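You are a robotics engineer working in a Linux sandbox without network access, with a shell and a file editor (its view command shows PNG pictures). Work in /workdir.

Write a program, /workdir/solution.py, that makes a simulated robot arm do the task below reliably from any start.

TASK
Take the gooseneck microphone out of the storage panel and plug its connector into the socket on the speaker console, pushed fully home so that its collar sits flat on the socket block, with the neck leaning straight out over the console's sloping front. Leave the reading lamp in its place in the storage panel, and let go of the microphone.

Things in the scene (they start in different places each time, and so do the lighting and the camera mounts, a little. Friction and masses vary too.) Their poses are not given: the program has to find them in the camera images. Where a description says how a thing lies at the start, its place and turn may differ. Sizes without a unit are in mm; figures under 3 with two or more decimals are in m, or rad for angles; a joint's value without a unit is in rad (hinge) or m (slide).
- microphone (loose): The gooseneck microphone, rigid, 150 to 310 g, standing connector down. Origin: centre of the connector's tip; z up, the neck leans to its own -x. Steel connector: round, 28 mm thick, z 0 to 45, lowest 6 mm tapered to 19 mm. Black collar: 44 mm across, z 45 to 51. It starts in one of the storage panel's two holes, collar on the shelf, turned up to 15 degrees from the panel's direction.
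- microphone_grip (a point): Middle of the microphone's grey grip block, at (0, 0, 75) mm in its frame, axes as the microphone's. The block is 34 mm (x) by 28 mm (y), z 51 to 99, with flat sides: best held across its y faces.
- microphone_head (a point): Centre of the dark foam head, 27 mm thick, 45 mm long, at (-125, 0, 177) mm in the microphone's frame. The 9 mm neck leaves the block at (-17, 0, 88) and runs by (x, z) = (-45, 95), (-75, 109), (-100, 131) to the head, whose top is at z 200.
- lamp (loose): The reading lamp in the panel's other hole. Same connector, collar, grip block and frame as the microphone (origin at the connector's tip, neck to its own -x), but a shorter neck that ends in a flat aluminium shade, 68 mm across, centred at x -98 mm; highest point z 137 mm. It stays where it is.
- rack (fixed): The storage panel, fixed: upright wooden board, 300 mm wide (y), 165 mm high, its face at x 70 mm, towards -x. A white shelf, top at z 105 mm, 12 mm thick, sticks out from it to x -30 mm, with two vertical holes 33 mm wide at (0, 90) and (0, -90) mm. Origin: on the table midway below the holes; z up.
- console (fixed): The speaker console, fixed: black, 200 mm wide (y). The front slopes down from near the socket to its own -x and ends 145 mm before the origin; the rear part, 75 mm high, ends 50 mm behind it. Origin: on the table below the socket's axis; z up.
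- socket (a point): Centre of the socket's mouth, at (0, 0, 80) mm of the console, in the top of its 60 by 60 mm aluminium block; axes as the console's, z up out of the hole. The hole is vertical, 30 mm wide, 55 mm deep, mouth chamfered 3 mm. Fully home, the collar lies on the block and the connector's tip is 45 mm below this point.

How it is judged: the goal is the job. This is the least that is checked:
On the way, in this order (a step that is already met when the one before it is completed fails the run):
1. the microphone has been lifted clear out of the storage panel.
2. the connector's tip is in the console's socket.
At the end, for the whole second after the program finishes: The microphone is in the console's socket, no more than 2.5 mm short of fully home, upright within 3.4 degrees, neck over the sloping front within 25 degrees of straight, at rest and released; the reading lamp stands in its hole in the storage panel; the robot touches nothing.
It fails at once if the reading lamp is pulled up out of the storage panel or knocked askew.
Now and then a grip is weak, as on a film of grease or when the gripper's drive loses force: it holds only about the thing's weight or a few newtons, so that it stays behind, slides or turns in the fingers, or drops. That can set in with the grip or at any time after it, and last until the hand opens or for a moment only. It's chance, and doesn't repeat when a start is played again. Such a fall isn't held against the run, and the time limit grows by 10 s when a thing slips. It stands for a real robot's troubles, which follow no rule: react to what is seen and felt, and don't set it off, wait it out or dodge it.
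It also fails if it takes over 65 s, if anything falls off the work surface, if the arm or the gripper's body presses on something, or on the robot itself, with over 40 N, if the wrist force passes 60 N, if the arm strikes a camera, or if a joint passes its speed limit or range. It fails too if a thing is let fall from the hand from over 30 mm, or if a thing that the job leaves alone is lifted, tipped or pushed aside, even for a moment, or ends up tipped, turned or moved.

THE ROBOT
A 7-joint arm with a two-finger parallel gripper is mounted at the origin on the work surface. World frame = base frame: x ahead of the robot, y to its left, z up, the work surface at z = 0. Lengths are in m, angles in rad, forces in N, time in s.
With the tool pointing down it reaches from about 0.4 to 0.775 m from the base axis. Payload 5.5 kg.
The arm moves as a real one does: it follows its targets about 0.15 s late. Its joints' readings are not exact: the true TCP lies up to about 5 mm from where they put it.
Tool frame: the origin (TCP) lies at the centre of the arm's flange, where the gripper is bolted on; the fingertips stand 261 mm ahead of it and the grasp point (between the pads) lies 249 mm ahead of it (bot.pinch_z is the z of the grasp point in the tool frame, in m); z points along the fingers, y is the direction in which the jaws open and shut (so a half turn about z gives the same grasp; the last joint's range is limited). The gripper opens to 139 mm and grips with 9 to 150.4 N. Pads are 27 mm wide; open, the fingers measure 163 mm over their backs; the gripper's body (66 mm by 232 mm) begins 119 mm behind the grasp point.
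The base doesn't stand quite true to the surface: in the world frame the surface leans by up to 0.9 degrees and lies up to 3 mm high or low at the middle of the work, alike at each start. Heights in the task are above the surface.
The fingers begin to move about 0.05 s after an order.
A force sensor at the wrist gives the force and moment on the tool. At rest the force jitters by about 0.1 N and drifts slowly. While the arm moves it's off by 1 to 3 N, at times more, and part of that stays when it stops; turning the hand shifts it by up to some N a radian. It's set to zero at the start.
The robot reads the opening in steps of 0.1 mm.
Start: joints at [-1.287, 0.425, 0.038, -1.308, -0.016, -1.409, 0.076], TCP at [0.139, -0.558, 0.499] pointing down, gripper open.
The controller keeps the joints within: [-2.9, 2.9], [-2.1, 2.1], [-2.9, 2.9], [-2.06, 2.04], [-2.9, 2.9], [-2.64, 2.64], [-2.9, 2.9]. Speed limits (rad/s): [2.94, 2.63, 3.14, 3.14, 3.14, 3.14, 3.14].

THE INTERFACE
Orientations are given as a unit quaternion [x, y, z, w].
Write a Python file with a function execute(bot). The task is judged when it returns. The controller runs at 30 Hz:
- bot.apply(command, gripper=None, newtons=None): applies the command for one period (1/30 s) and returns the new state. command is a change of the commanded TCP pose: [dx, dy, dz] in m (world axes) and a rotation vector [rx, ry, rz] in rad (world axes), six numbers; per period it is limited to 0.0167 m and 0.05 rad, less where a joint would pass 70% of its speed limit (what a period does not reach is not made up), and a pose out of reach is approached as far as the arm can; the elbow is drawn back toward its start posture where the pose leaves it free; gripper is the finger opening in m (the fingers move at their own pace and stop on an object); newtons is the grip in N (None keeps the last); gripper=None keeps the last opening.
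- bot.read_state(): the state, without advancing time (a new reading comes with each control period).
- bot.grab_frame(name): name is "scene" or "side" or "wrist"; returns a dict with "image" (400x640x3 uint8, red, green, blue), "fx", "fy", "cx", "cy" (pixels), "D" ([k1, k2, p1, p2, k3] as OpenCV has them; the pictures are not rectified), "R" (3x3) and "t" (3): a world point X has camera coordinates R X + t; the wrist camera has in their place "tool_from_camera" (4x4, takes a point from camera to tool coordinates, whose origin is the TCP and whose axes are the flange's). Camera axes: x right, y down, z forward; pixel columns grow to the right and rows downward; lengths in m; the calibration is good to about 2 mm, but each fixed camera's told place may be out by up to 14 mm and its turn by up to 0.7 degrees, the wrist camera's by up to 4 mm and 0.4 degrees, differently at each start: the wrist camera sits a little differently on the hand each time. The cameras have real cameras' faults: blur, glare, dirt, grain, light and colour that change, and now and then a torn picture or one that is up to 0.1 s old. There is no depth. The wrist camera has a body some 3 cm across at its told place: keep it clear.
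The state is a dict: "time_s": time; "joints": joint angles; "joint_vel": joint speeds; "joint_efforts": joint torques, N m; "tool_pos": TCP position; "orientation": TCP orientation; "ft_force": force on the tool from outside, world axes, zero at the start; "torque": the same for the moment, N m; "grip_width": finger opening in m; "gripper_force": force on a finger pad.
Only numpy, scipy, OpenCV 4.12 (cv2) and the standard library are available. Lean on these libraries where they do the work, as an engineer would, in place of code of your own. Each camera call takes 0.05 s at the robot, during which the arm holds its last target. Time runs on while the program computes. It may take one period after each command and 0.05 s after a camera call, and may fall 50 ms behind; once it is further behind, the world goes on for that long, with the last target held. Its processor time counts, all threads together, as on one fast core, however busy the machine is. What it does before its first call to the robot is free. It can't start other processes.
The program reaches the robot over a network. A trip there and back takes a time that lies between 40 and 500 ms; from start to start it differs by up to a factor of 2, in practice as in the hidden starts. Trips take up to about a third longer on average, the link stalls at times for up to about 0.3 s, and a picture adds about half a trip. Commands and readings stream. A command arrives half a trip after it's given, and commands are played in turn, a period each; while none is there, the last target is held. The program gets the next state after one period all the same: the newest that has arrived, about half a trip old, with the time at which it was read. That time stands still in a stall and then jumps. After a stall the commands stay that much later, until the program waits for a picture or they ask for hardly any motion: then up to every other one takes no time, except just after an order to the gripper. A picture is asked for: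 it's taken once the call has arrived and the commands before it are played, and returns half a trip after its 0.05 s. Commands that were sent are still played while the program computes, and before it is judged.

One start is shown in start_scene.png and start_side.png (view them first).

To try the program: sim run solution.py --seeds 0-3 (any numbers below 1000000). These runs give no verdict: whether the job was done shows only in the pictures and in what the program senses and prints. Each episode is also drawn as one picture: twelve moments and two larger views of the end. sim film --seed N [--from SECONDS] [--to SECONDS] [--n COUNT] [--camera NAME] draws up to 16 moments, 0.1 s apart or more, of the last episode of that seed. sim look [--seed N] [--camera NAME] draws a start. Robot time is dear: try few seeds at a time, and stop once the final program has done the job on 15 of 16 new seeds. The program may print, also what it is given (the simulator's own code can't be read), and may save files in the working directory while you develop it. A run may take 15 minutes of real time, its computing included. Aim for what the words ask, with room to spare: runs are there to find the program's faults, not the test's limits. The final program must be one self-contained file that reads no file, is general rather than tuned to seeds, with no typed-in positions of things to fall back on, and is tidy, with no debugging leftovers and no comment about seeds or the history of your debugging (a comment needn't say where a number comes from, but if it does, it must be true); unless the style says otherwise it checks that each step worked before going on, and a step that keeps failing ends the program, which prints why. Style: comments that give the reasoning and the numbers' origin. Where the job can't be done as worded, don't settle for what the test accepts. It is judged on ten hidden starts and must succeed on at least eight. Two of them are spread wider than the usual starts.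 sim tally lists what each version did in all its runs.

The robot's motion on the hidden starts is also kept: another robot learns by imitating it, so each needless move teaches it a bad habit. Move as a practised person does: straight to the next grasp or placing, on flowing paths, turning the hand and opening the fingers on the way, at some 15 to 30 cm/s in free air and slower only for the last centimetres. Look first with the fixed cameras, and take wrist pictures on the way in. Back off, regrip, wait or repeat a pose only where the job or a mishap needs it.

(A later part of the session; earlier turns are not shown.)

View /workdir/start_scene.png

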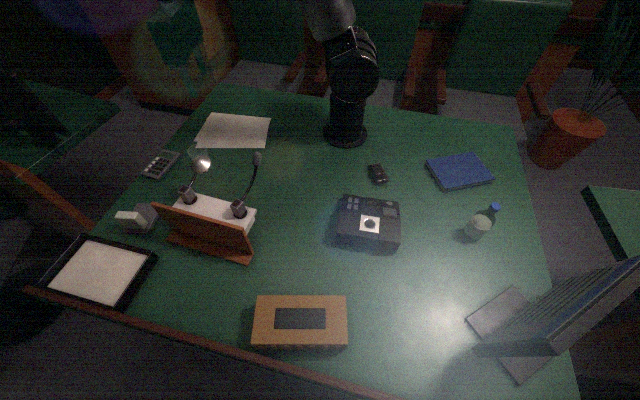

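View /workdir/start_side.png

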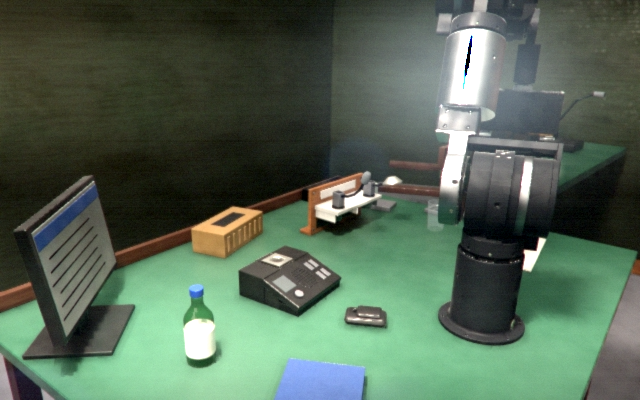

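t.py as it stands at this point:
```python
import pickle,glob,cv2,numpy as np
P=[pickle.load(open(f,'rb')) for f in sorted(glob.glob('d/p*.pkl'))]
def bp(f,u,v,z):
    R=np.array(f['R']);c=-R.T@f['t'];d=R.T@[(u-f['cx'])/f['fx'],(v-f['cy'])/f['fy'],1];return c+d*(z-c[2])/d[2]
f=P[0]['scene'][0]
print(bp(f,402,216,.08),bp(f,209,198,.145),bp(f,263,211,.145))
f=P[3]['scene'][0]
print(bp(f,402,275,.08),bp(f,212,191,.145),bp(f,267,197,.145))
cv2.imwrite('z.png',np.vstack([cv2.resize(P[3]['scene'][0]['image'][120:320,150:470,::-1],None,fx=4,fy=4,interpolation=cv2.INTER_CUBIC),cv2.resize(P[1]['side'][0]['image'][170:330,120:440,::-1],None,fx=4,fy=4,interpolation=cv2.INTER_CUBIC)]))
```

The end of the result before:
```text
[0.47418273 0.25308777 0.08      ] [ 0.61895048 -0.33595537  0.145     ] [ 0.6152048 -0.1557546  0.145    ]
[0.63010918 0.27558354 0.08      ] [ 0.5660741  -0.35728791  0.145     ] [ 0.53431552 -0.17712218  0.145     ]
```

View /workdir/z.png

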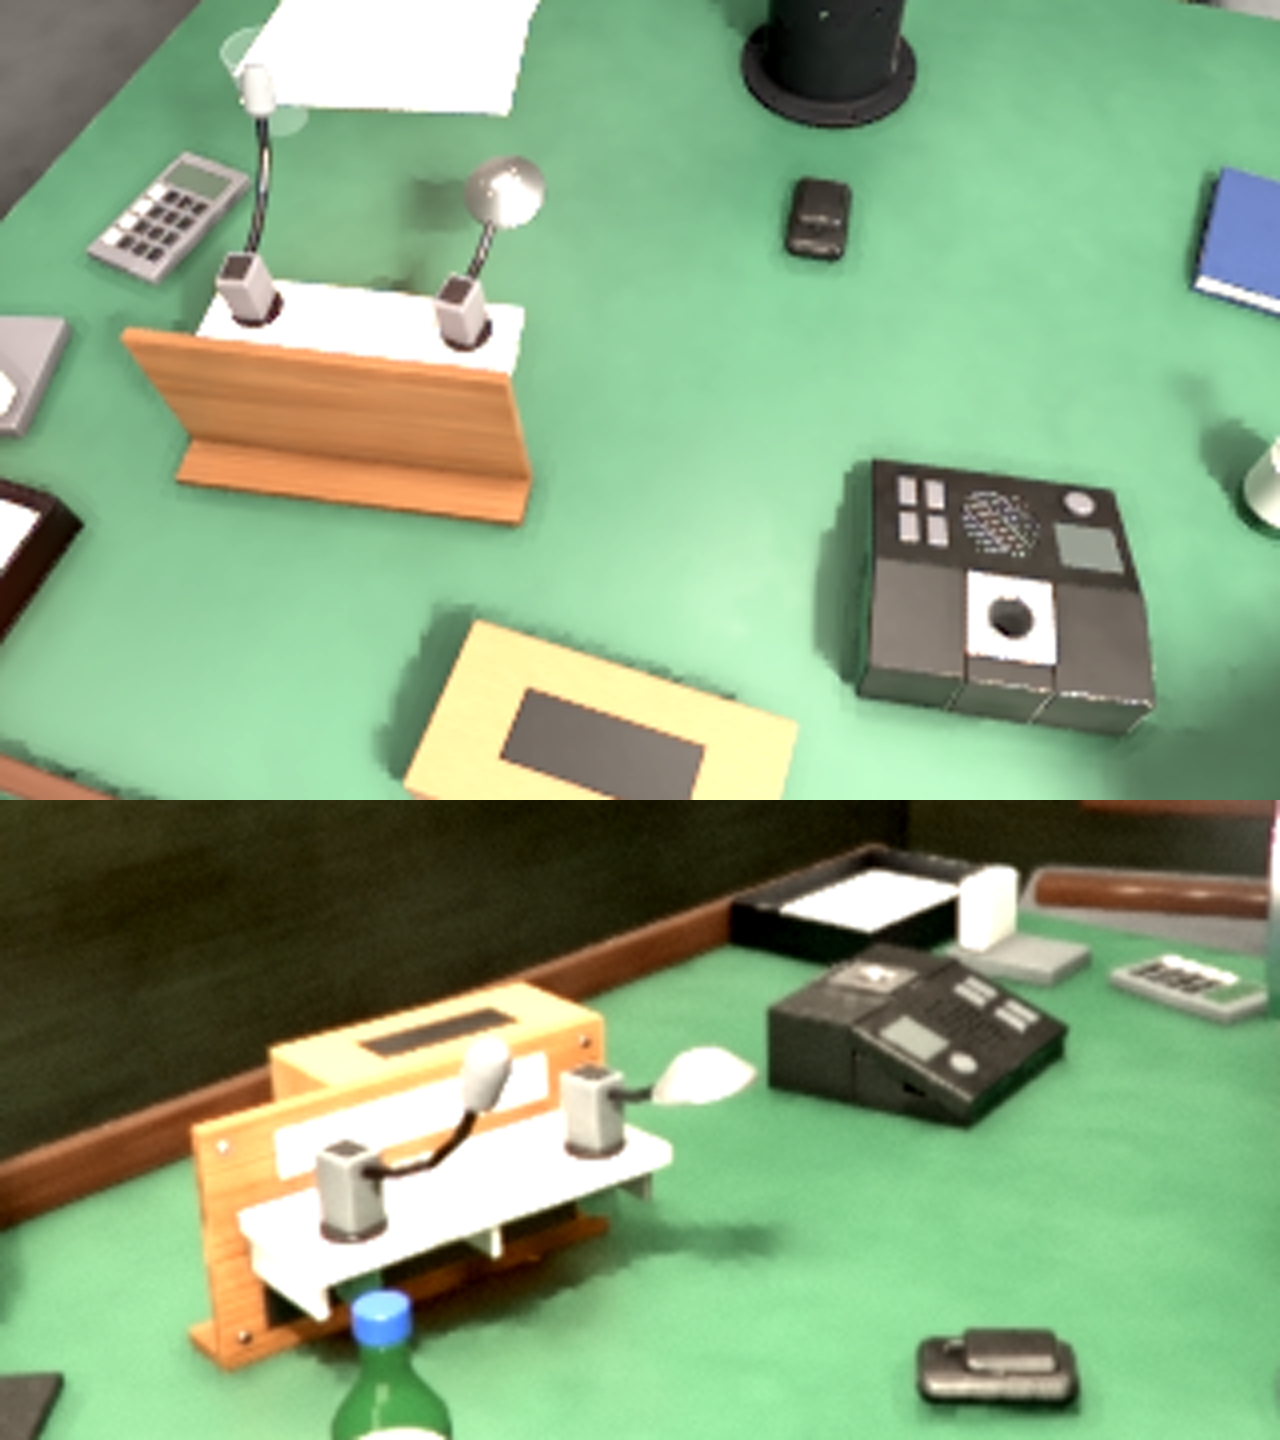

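```bash
cd /workdir; cat > ex.py <<'E'
import numpy as np, pickle
from scipy.spatial.transform import Rotation as Ro
def execute(bot):
    s=bot.read_state(); cur=[s['tool_pos'].copy(),Ro.from_quat(s['orientation'])]; log=[];fr=[]
    def go(p,yaw,g=None,v=.25,settle=12):
        R=Ro.from_euler('z',yaw)*Ro.from_euler('x',np.pi); d=np.array(p)-cur[0]; r=(R*cur[1].inv()).as_rotvec()
        n=int(30*1.5*max(np.linalg.norm(d)/v,np.linalg.norm(r)/1.,.3)); u=np.linspace(0,1,n+1); u=np.diff(3*u*u-2*u**3)
        for k in list(u)+[0]*settle:
            cur[0]=cur[0]+d*k; s=bot.apply(np.r_[d*k,r*k],g); log.append((cur[0].copy(),s))
        cur[1]=R
        f=bot.grab_frame('wrist'); s=bot.read_state(); fr.append((f,s)); print(np.round(s['tool_pos']-cur[0],4),np.round((Ro.from_quat(s['orientation'])*R.inv()).as_rotvec(),4),np.round(s['joints'],2),np.round(s['ft_force'],1),s['time_s'])
    go([.50,-.37,.56],.17,.07)
    go([.566,-.357,.50],.17)
    go([.566,-.357,.44],.17)
    go([.55,-.27,.54],.17)
    go([.54,.2,.50],.17,.028)
    go([.58,.265,.42],.17)
    go([.63,.276,.38],.17)
    pickle.dump((log,fr),open('d/ex.pkl','wb'))
E
sim run ex.py --seeds 3; python3 -c "
import pickle,cv2,numpy as np
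l,fr=pickle.load(open('d/ex.pkl','rb'))
im=[cv2.resize(f['image'][:300,:,::-1],None,fx=1.5,fy=1.5,interpolation=cv2.INTER_CUBIC) for f,s in fr];im.append(im[0]*0)
cv2.imwrite('z.png',np.vstack([np.hstack(im[i:i+2]) for i in range(0,8,2)]))
for c,s in l[:130:3]: print(round(s['time_s'],3),np.round(c,4),np.round(s['tool_pos'],4),np.round(s['ft_force'],2),s['grip_width'])
P=[pickle.load(open(f,'rb')) for f in sorted(__import__('glob').glob('d/p*.pkl'))]
"
```

View /workdir/z.png

```text
seed 3: ran (13.2 s)
  peaks (forces smoothed over 0.04 s; joint_speed as a share of its limit): {'wrist_N': 2.78, 'joint_speed': 0.17}
  printed:
    [-0.0004 -0.0001  0.0007] [-0.0007 -0.0007 -0.0006] [-0.77  0.47  0.34 -1.08 -0.15 -1.62 -0.64] [-0.3 -0.3 -0.4] 2.975
    [-0.0008 -0.0004  0.0017] [-0.0018 -0.0017 -0.0017] [-0.66  0.59  0.3  -1.02 -0.16 -1.54 -0.58] [-0.1 -0.2 -0.1] 4.0417
    [-0.0004  0.0003  0.0007] [-0.0003 -0.0006  0.    ] [-0.63  0.62  0.22 -1.13 -0.13 -1.4  -0.59] [-0.5 -0.  -0.3] 5.0083
    [-0.0003 -0.0005  0.    ] [ 0.0001 -0.0001 -0.0017] [-0.51  0.47  0.19 -1.12 -0.08 -1.55 -0.51] [-0.2 -0.1 -0.3] 6.3417
    [ 0.     -0.0003  0.0006] [-0.0003 -0.0011 -0.0011] [ 0.31  0.4   0.17 -1.34 -0.07 -1.41  0.3 ] [-0.1 -0.2 -0.1] 9.75
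    [-0.0001 -0.0005  0.0017] [ 0.0001 -0.0026 -0.001 ] [ 0.39  0.57  0.16 -1.27 -0.09 -1.3   0.38] [-0.5 -0.4 -0.2] 10.9167
    [ 0.     -0.0003  0.0021] [ 0.0006 -0.0037 -0.0003] [ 0.38  0.71  0.17 -1.14 -0.11 -1.3   0.37] [-0.2 -0.1 -0.3] 11.875
seed 3 drawn, picture: /workdir/pics/film_25_3.png
1 run
0.008 [ 0.1391 -0.558   0.499 ] [ 0.1389 -0.5581  0.499 ] [ 0.    0.14 -0.19] 0.13875
0.108 [ 0.1419 -0.5565  0.4995] [ 0.1389 -0.5581  0.499 ] [ 0.04  0.03 -0.1 ] 0.135309
0.208 [ 0.148  -0.5534  0.5005] [ 0.1391 -0.558   0.499 ] [-1.07  0.01  0.15] 0.111555
0.308 [ 0.1569 -0.5487  0.5021] [ 0.142  -0.5568  0.4994] [-1.3  -0.16 -0.95] 0.083028
0.408 [ 0.1684 -0.5427  0.504 ] [ 0.1484 -0.5535  0.5005] [-0.55 -0.19 -1.  ] 0.071595
0.508 [ 0.1822 -0.5355  0.5063] [ 0.1578 -0.5485  0.5025] [-1.67 -1.13  0.33] 0.070152
0.608 [ 0.1981 -0.5273  0.509 ] [ 0.1696 -0.5422  0.5048] [-1.23  0.56  0.98] 0.070041
0.708 [ 0.2157 -0.5181  0.512 ] [ 0.1836 -0.5348  0.5072] [-0.54  0.33 -0.63] 0.070041
0.808 [ 0.2347 -0.5082  0.5152] [ 0.1996 -0.5265  0.5099] [-0.4   0.47 -2.16] 0.070041
0.908 [ 0.2549 -0.4977  0.5186] [ 0.2172 -0.5174  0.5129] [ 0.12  1.6  -0.88] 0.070041
1.008 [ 0.2759 -0.4867  0.5222] [ 0.2361 -0.5075  0.5162] [-0.53  0.51 -0.83] 0.070041
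1.108 [ 0.2975 -0.4755  0.5258] [ 0.2562 -0.4968  0.5195] [ 0.93 -0.47 -0.85] 0.070041
1.208 [ 0.3194 -0.464   0.5295] [ 0.2771 -0.4856  0.5226] [-0.17 -0.17 -1.16] 0.070041
1.308 [ 0.3414 -0.4526  0.5332] [ 0.2986 -0.4743  0.5263] [ 0.17 -0.42  0.01] 0.070041
1.408 [ 0.363  -0.4414  0.5369] [ 0.3204 -0.4628  0.5303] [ 0.7  -0.64 -1.32] 0.070041
1.508 [ 0.384  -0.4304  0.5404] [ 0.342  -0.4511  0.535 ] [-0.98 -0.87 -1.52] 0.070041
1.608 [ 0.4042 -0.4199  0.5438] [ 0.3635 -0.4397  0.539 ] [-0.89 -0.78  2.06] 0.070041
1.708 [ 0.4232 -0.41    0.547 ] [ 0.3844 -0.4287  0.5425] [ 1.34 -0.04  1.03] 0.070041
1.808 [ 0.4408 -0.4008  0.55  ] [ 0.4045 -0.4182  0.5457] [ 0.56 -0.51 -0.78] 0.070041
1.908 [ 0.4567 -0.3926  0.5527] [ 0.4234 -0.4083  0.5489] [ 0.41 -1.03 -1.07] 0.070041
2.008 [ 0.4705 -0.3854  0.555 ] [ 0.4409 -0.3991  0.5518] [-0.41  1.09 -0.05] 0.070041
2.108 [ 0.482  -0.3794  0.557 ] [ 0.4566 -0.3908  0.5543] [-1.17  0.87  0.5 ] 0.070041
2.208 [ 0.4909 -0.3747  0.5585] [ 0.4703 -0.3837  0.5565] [ 0.24  0.14 -0.24] 0.070041
2.308 [ 0.4969 -0.3716  0.5595] [ 0.4817 -0.3783  0.5581] [ 1.32 -0.01 -0.42] 0.070041
2.408 [ 0.4998 -0.3701  0.56  ] [ 0.4904 -0.3743  0.5589] [ 0.07 -0.41  1.3 ] 0.070041
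2.508 [ 0.5  -0.37  0.56] [ 0.4964 -0.3715  0.5595] [-0.14 -0.18 -0.23] 0.070041
2.608 [ 0.5  -0.37  0.56] [ 0.4993 -0.37    0.5599] [ 0.44  0.52 -0.63] 0.070041
2.708 [ 0.5  -0.37  0.56] [ 0.4995 -0.3701  0.5604] [-0.43 -0.16 -0.42] 0.070041
2.808 [ 0.5  -0.37  0.56] [ 0.4994 -0.3702  0.5608] [-0.33 -0.2  -0.26] 0.070041
3.042 [ 0.5028 -0.3694  0.5574] [ 0.4997 -0.37    0.5605] [-0.33 -0.42 -0.41] 0.070041
3.142 [ 0.5153 -0.367   0.5461] [ 0.5001 -0.3698  0.5602] [-0.91 -0.28  0.13] 0.070041
3.242 [ 0.533  -0.3635  0.53  ] [ 0.5042 -0.369   0.5571] [-1.79 -1.08  1.31] 0.070041
3.342 [ 0.5507 -0.36    0.5139] [ 0.5165 -0.3668  0.5467] [-1.89 -1.54  0.73] 0.070041
3.442 [ 0.5632 -0.3576  0.5026] [ 0.534  -0.3632  0.5298] [-1.77  0.18  0.31] 0.070041
3.542 [ 0.566 -0.357  0.5  ] [ 0.5513 -0.3594  0.5124] [ 0.08  1.37 -1.43] 0.070041
3.642 [ 0.566 -0.357  0.5  ] [ 0.5627 -0.3569  0.5005] [ 1.95 -0.01 -1.94] 0.070041
3.742 [ 0.566 -0.357  0.5  ] [ 0.5659 -0.3564  0.498 ] [ 0.54  0.55 -0.98] 0.070041
3.842 [ 0.566 -0.357  0.5  ] [ 0.5656 -0.3573  0.5   ] [-0.28 -0.32 -0.15] 0.070041
4.075 [ 0.566 -0.357  0.499] [ 0.5652 -0.3573  0.5018] [-0.56 -0.07 -0.2 ] 0.070041
4.175 [ 0.566  -0.357   0.4865] [ 0.5654 -0.357   0.5019] [-0.57  0.46 -0.18] 0.070041
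4.275 [ 0.566  -0.357   0.4665] [ 0.566  -0.3573  0.498 ] [ 0.77 -0.18  2.37] 0.070041
4.375 [ 0.566  -0.357   0.4481] [ 0.566  -0.3573  0.4845] [-0.13 -0.4   0.66] 0.070041
4.475 [ 0.566 -0.357  0.44 ] [ 0.566  -0.3572  0.4668] [-0.25  0.71  0.35] 0.070041
4.575 [ 0.566 -0.357  0.44 ] [ 0.5658 -0.3571  0.4506] [-0.45  0.32 -1.6 ] 0.070041
```

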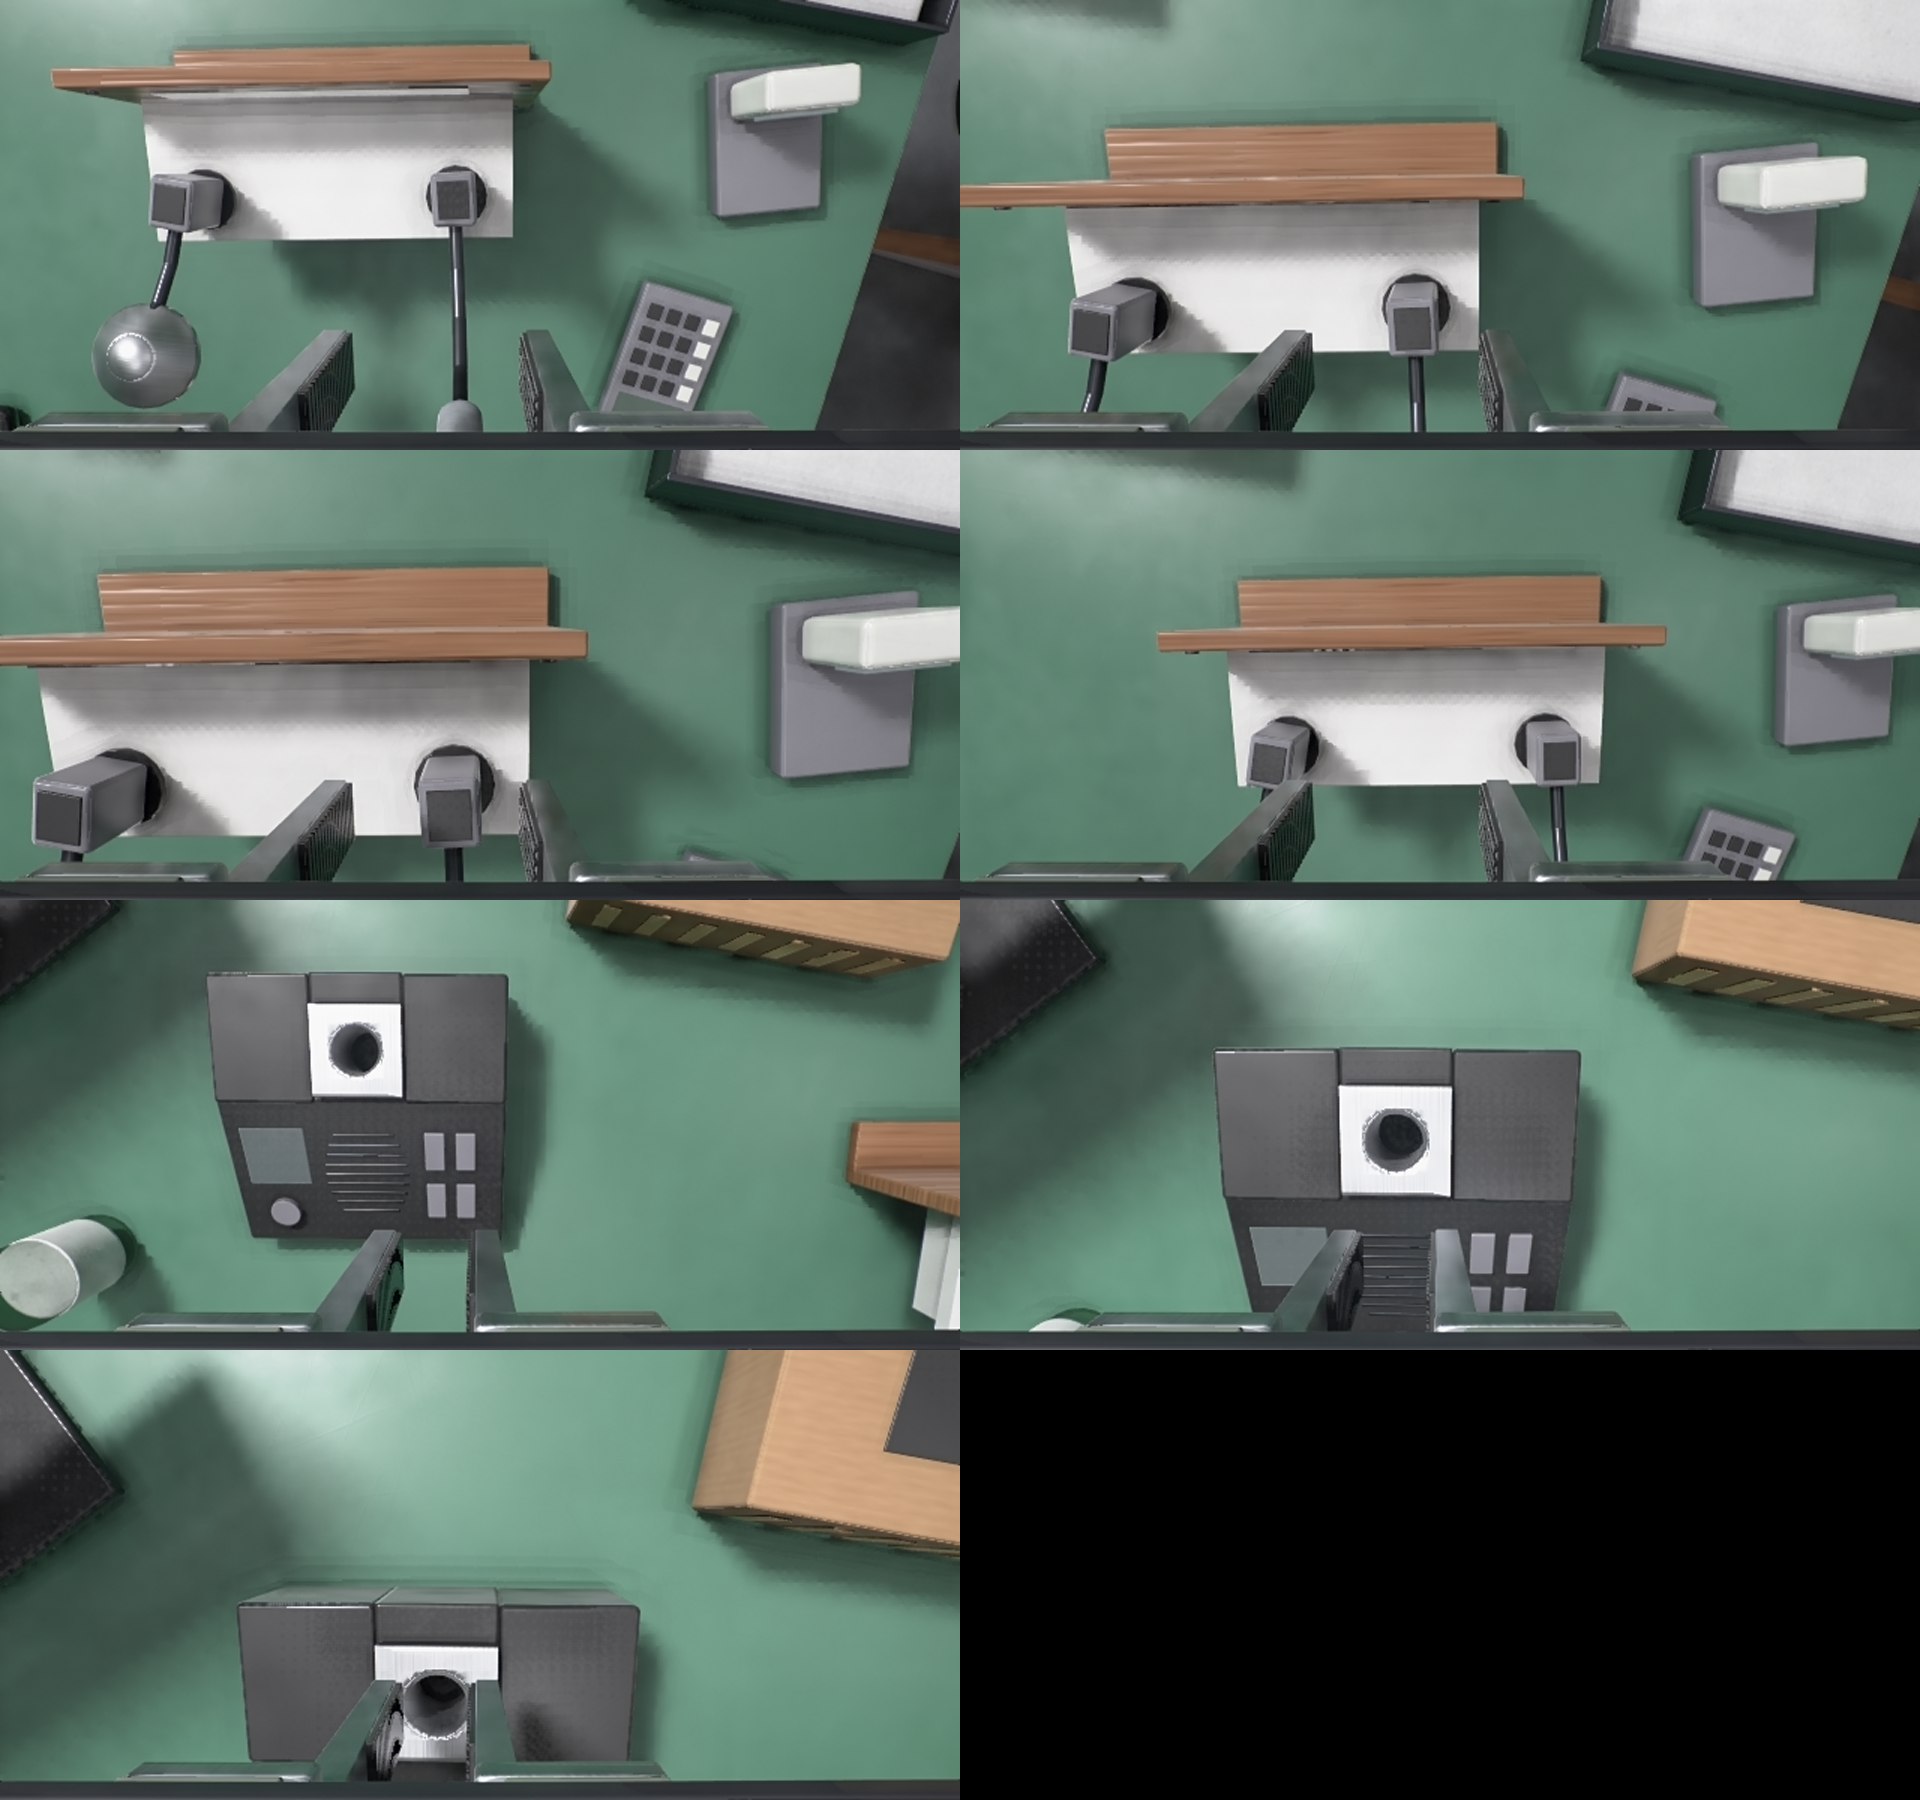

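```bash
cd /workdir; cat > t.py <<'E'
import pickle,glob,cv2,numpy as np
from scipy.spatial.transform import Rotation as Ro
np.set_printoptions(precision=1,suppress=True)
l,fr=pickle.load(open('d/ex.pkl','rb'))
def ray(i,u,v):
    f,s=fr[i]; u=(u-960*(i%2)+.5)/1.5-.5; v=(v-450*(i//2)+.5)/1.5-.5
    T=np.eye(4);T[:3,:3]=Ro.from_quat(s['orientation']).as_matrix();T[:3,3]=s['tool_pos'];T=T@np.array(f['tool_from_camera'])
    K=np.array([[f['fx'],0,f['cx']],[0,f['fy'],f['cy']],[0,0,1]])
    n=cv2.undistortPoints(np.array([[[u,v]]],float),K,np.array(f['D']))[0,0]
    return T[:3,3],T[:3,:3]@[*n,1]
def bp(i,u,v,z):
    c,d=ray(i,u,v);return (c+d*(z/1e3-c[2])/d[2])*1e3
a=bp(3,1275,760,159);b=bp(3,1556,757,159);o=(a+b)/2;o[2]=0;y=np.arctan2(*(a-b)[:2]*[-1,1]);print(a,b,np.linalg.norm(a-b),y)
R=Ro.from_euler('z',y).inv()
for p in [(1158,633,165),(1666,626,165),(1666,643,165),(1158,651,165),(1239,580,10),(1600,576,10),(1239,785,105),(1599,782,105),(1228,653,105),(1605,648,105)]: print(p,R.apply(bp(3,*p)-o))
for p in [(427,788,159),(474,788,159),(473,840,159),(429,840,159),(418,782,159),(481,782,159),(480,847,159),(421,847,159),(415,783,111),(494,783,111),(455,745,111)]: print(p,R.apply(bp(2,*p)-o))
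for p in [(93,355,170),(200,355,170),(146,305,170),(146,407,170),(131,356,195),(459,402,250)]: print(p,R.apply(bp(0,*p)-o))
c=[bp(4,*p,80) for p in [(308,1003),(401,1004),(403,1097),(312,1096)]];o=np.mean(c,0);o[2]=0;print(o)
a=bp(4,207,974,75);b=bp(4,507,975,75);y=np.arctan2(*(a-b)[:2]*[-1,1]);print(y);R=Ro.from_euler('z',y).inv()
for p in c: print(R.apply(p-o))
for p in [(207,974,75),(507,975,75),(217,1101,75),(505,1102,75),(253,1237,20),(253,1237,30)]: print(p,R.apply(bp(4,*p)-o))
for z0 in (22,):
 for p in [(253,1237),(238,1128),(302,1128),(311,1183),(250,1183),(424,1133),(444,1170),(455,1133),(475,1170),(427,1184),(445,1217),(457,1184),(475,1217),(286,1212),(300,1212)]:
    z=50
    for k in range(9): q=R.apply(bp(4,*p,z)-o); z=75+(q[0]+31)/114*(75-z0)+2
    print(p,q)
E
python3 t.py; cat > t2.py <<'E'
import pickle,glob,cv2,numpy as np
P=[pickle.load(open(f,'rb')) for f in sorted(glob.glob('d/p*.pkl'))]
l,fr=pickle.load(open('d/ex.pkl','rb'))
z=lambda im:cv2.resize(im[...,::-1],(800,600),interpolation=cv2.INTER_CUBIC)
cv2.imwrite('z.png',np.vstack([np.hstack([z(P[0]['side'][0]['image'][250:370,200:360]),z(P[12]['side'][0]['image'][195:315,145:305])]),np.hstack([z(fr[2][0]['image'][175:295,220:380]),z(fr[5][0]['image'][110:230,215:375])])]))
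E
python3 t2.py
```

View /workdir/z.png

```text
[ 528.5 -188.3  159. ] [ 560.  -362.2  159. ] 176.76193184482096 0.17955621984467454
(1158, 633, 165) [ 80.  151.1 165. ]
(1666, 626, 165) [  80.6 -150.   165. ]
(1666, 643, 165) [  70.6 -150.7  165. ]
(1158, 651, 165) [ 69.4 152.3 165. ]
(1239, 580, 10) [118.6 150.7  10. ]
(1600, 576, 10) [ 118.3 -150.2   10. ]
(1239, 785, 105) [-31.9 131.9 105. ]
(1599, 782, 105) [ -32.4 -131.4  105. ]
(1228, 653, 105) [ 64.  131.5 105. ]
(1605, 648, 105) [  64.4 -130.9  105. ]
(427, 788, 159) [ 11.  -78.9 159. ]
(474, 788, 159) [  10.8 -100.5  159. ]
(473, 840, 159) [-14.8 -99.8 159. ]
(429, 840, 159) [-14.6 -79.1 159. ]
(418, 782, 159) [ 13.9 -74.9 159. ]
(481, 782, 159) [  13.6 -103.8  159. ]
(480, 847, 159) [ -18.3 -103.   159. ]
(421, 847, 159) [-18.1 -75.2 159. ]
(415, 783, 111) [ -0.5 -68.  111. ]
(494, 783, 111) [  -0.9 -110.9  111. ]
(455, 745, 111) [ 20.5 -90.1 111. ]
(93, 355, 170) [-98.7 152.6 170. ]
(200, 355, 170) [-99.3  80.7 170. ]
(146, 305, 170) [-64.9 112.2 170. ]
(146, 407, 170) [-136.   122.1  170. ]
(131, 356, 195) [-91.5 111.5 195. ]
(459, 402, 250) [-100.3  -93.4  250. ]
[619.9 276.4   0. ]
0.1615023155482022
[30.2 30.2 80. ]
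[ 29.7 -30.3  80. ]
[-30.1 -30.5  80. ]
[-29.7  30.6  80. ]
(207, 974, 75) [48.8 96.9 75. ]
(507, 975, 75) [ 48.8 -98.9  75. ]
(217, 1101, 75) [-33.5  97.4  75. ]
(505, 1102, 75) [-33.3 -98.9  75. ]
(253, 1237, 20) [-146.6  101.8   20. ]
(253, 1237, 30) [-143.6   97.9   30. ]
(253, 1237) [-145.4  100.3   23.8]
(238, 1128) [-52.8  87.7  66.9]
(302, 1128) [-52.6  42.4  67. ]
(311, 1183) [-96.   44.   46.8]
(250, 1183) [-96.3  90.2  46.7]
(424, 1133) [-55.8 -42.9  65.5]
(444, 1170) [-84.5 -56.   52.1]
(455, 1133) [-55.7 -64.7  65.5]
(475, 1170) [-84.3 -78.8  52.2]
(427, 1184) [-96.1 -43.   46.7]
(445, 1217) [-125.   -55.5   33.3]
(457, 1184) [-96.  -65.4  46.8]
(475, 1217) [-124.8  -78.9   33.4]
(286, 1212) [-121.6   68.3   34.9]
(300, 1212) [-121.5   57.3   34.9]
```

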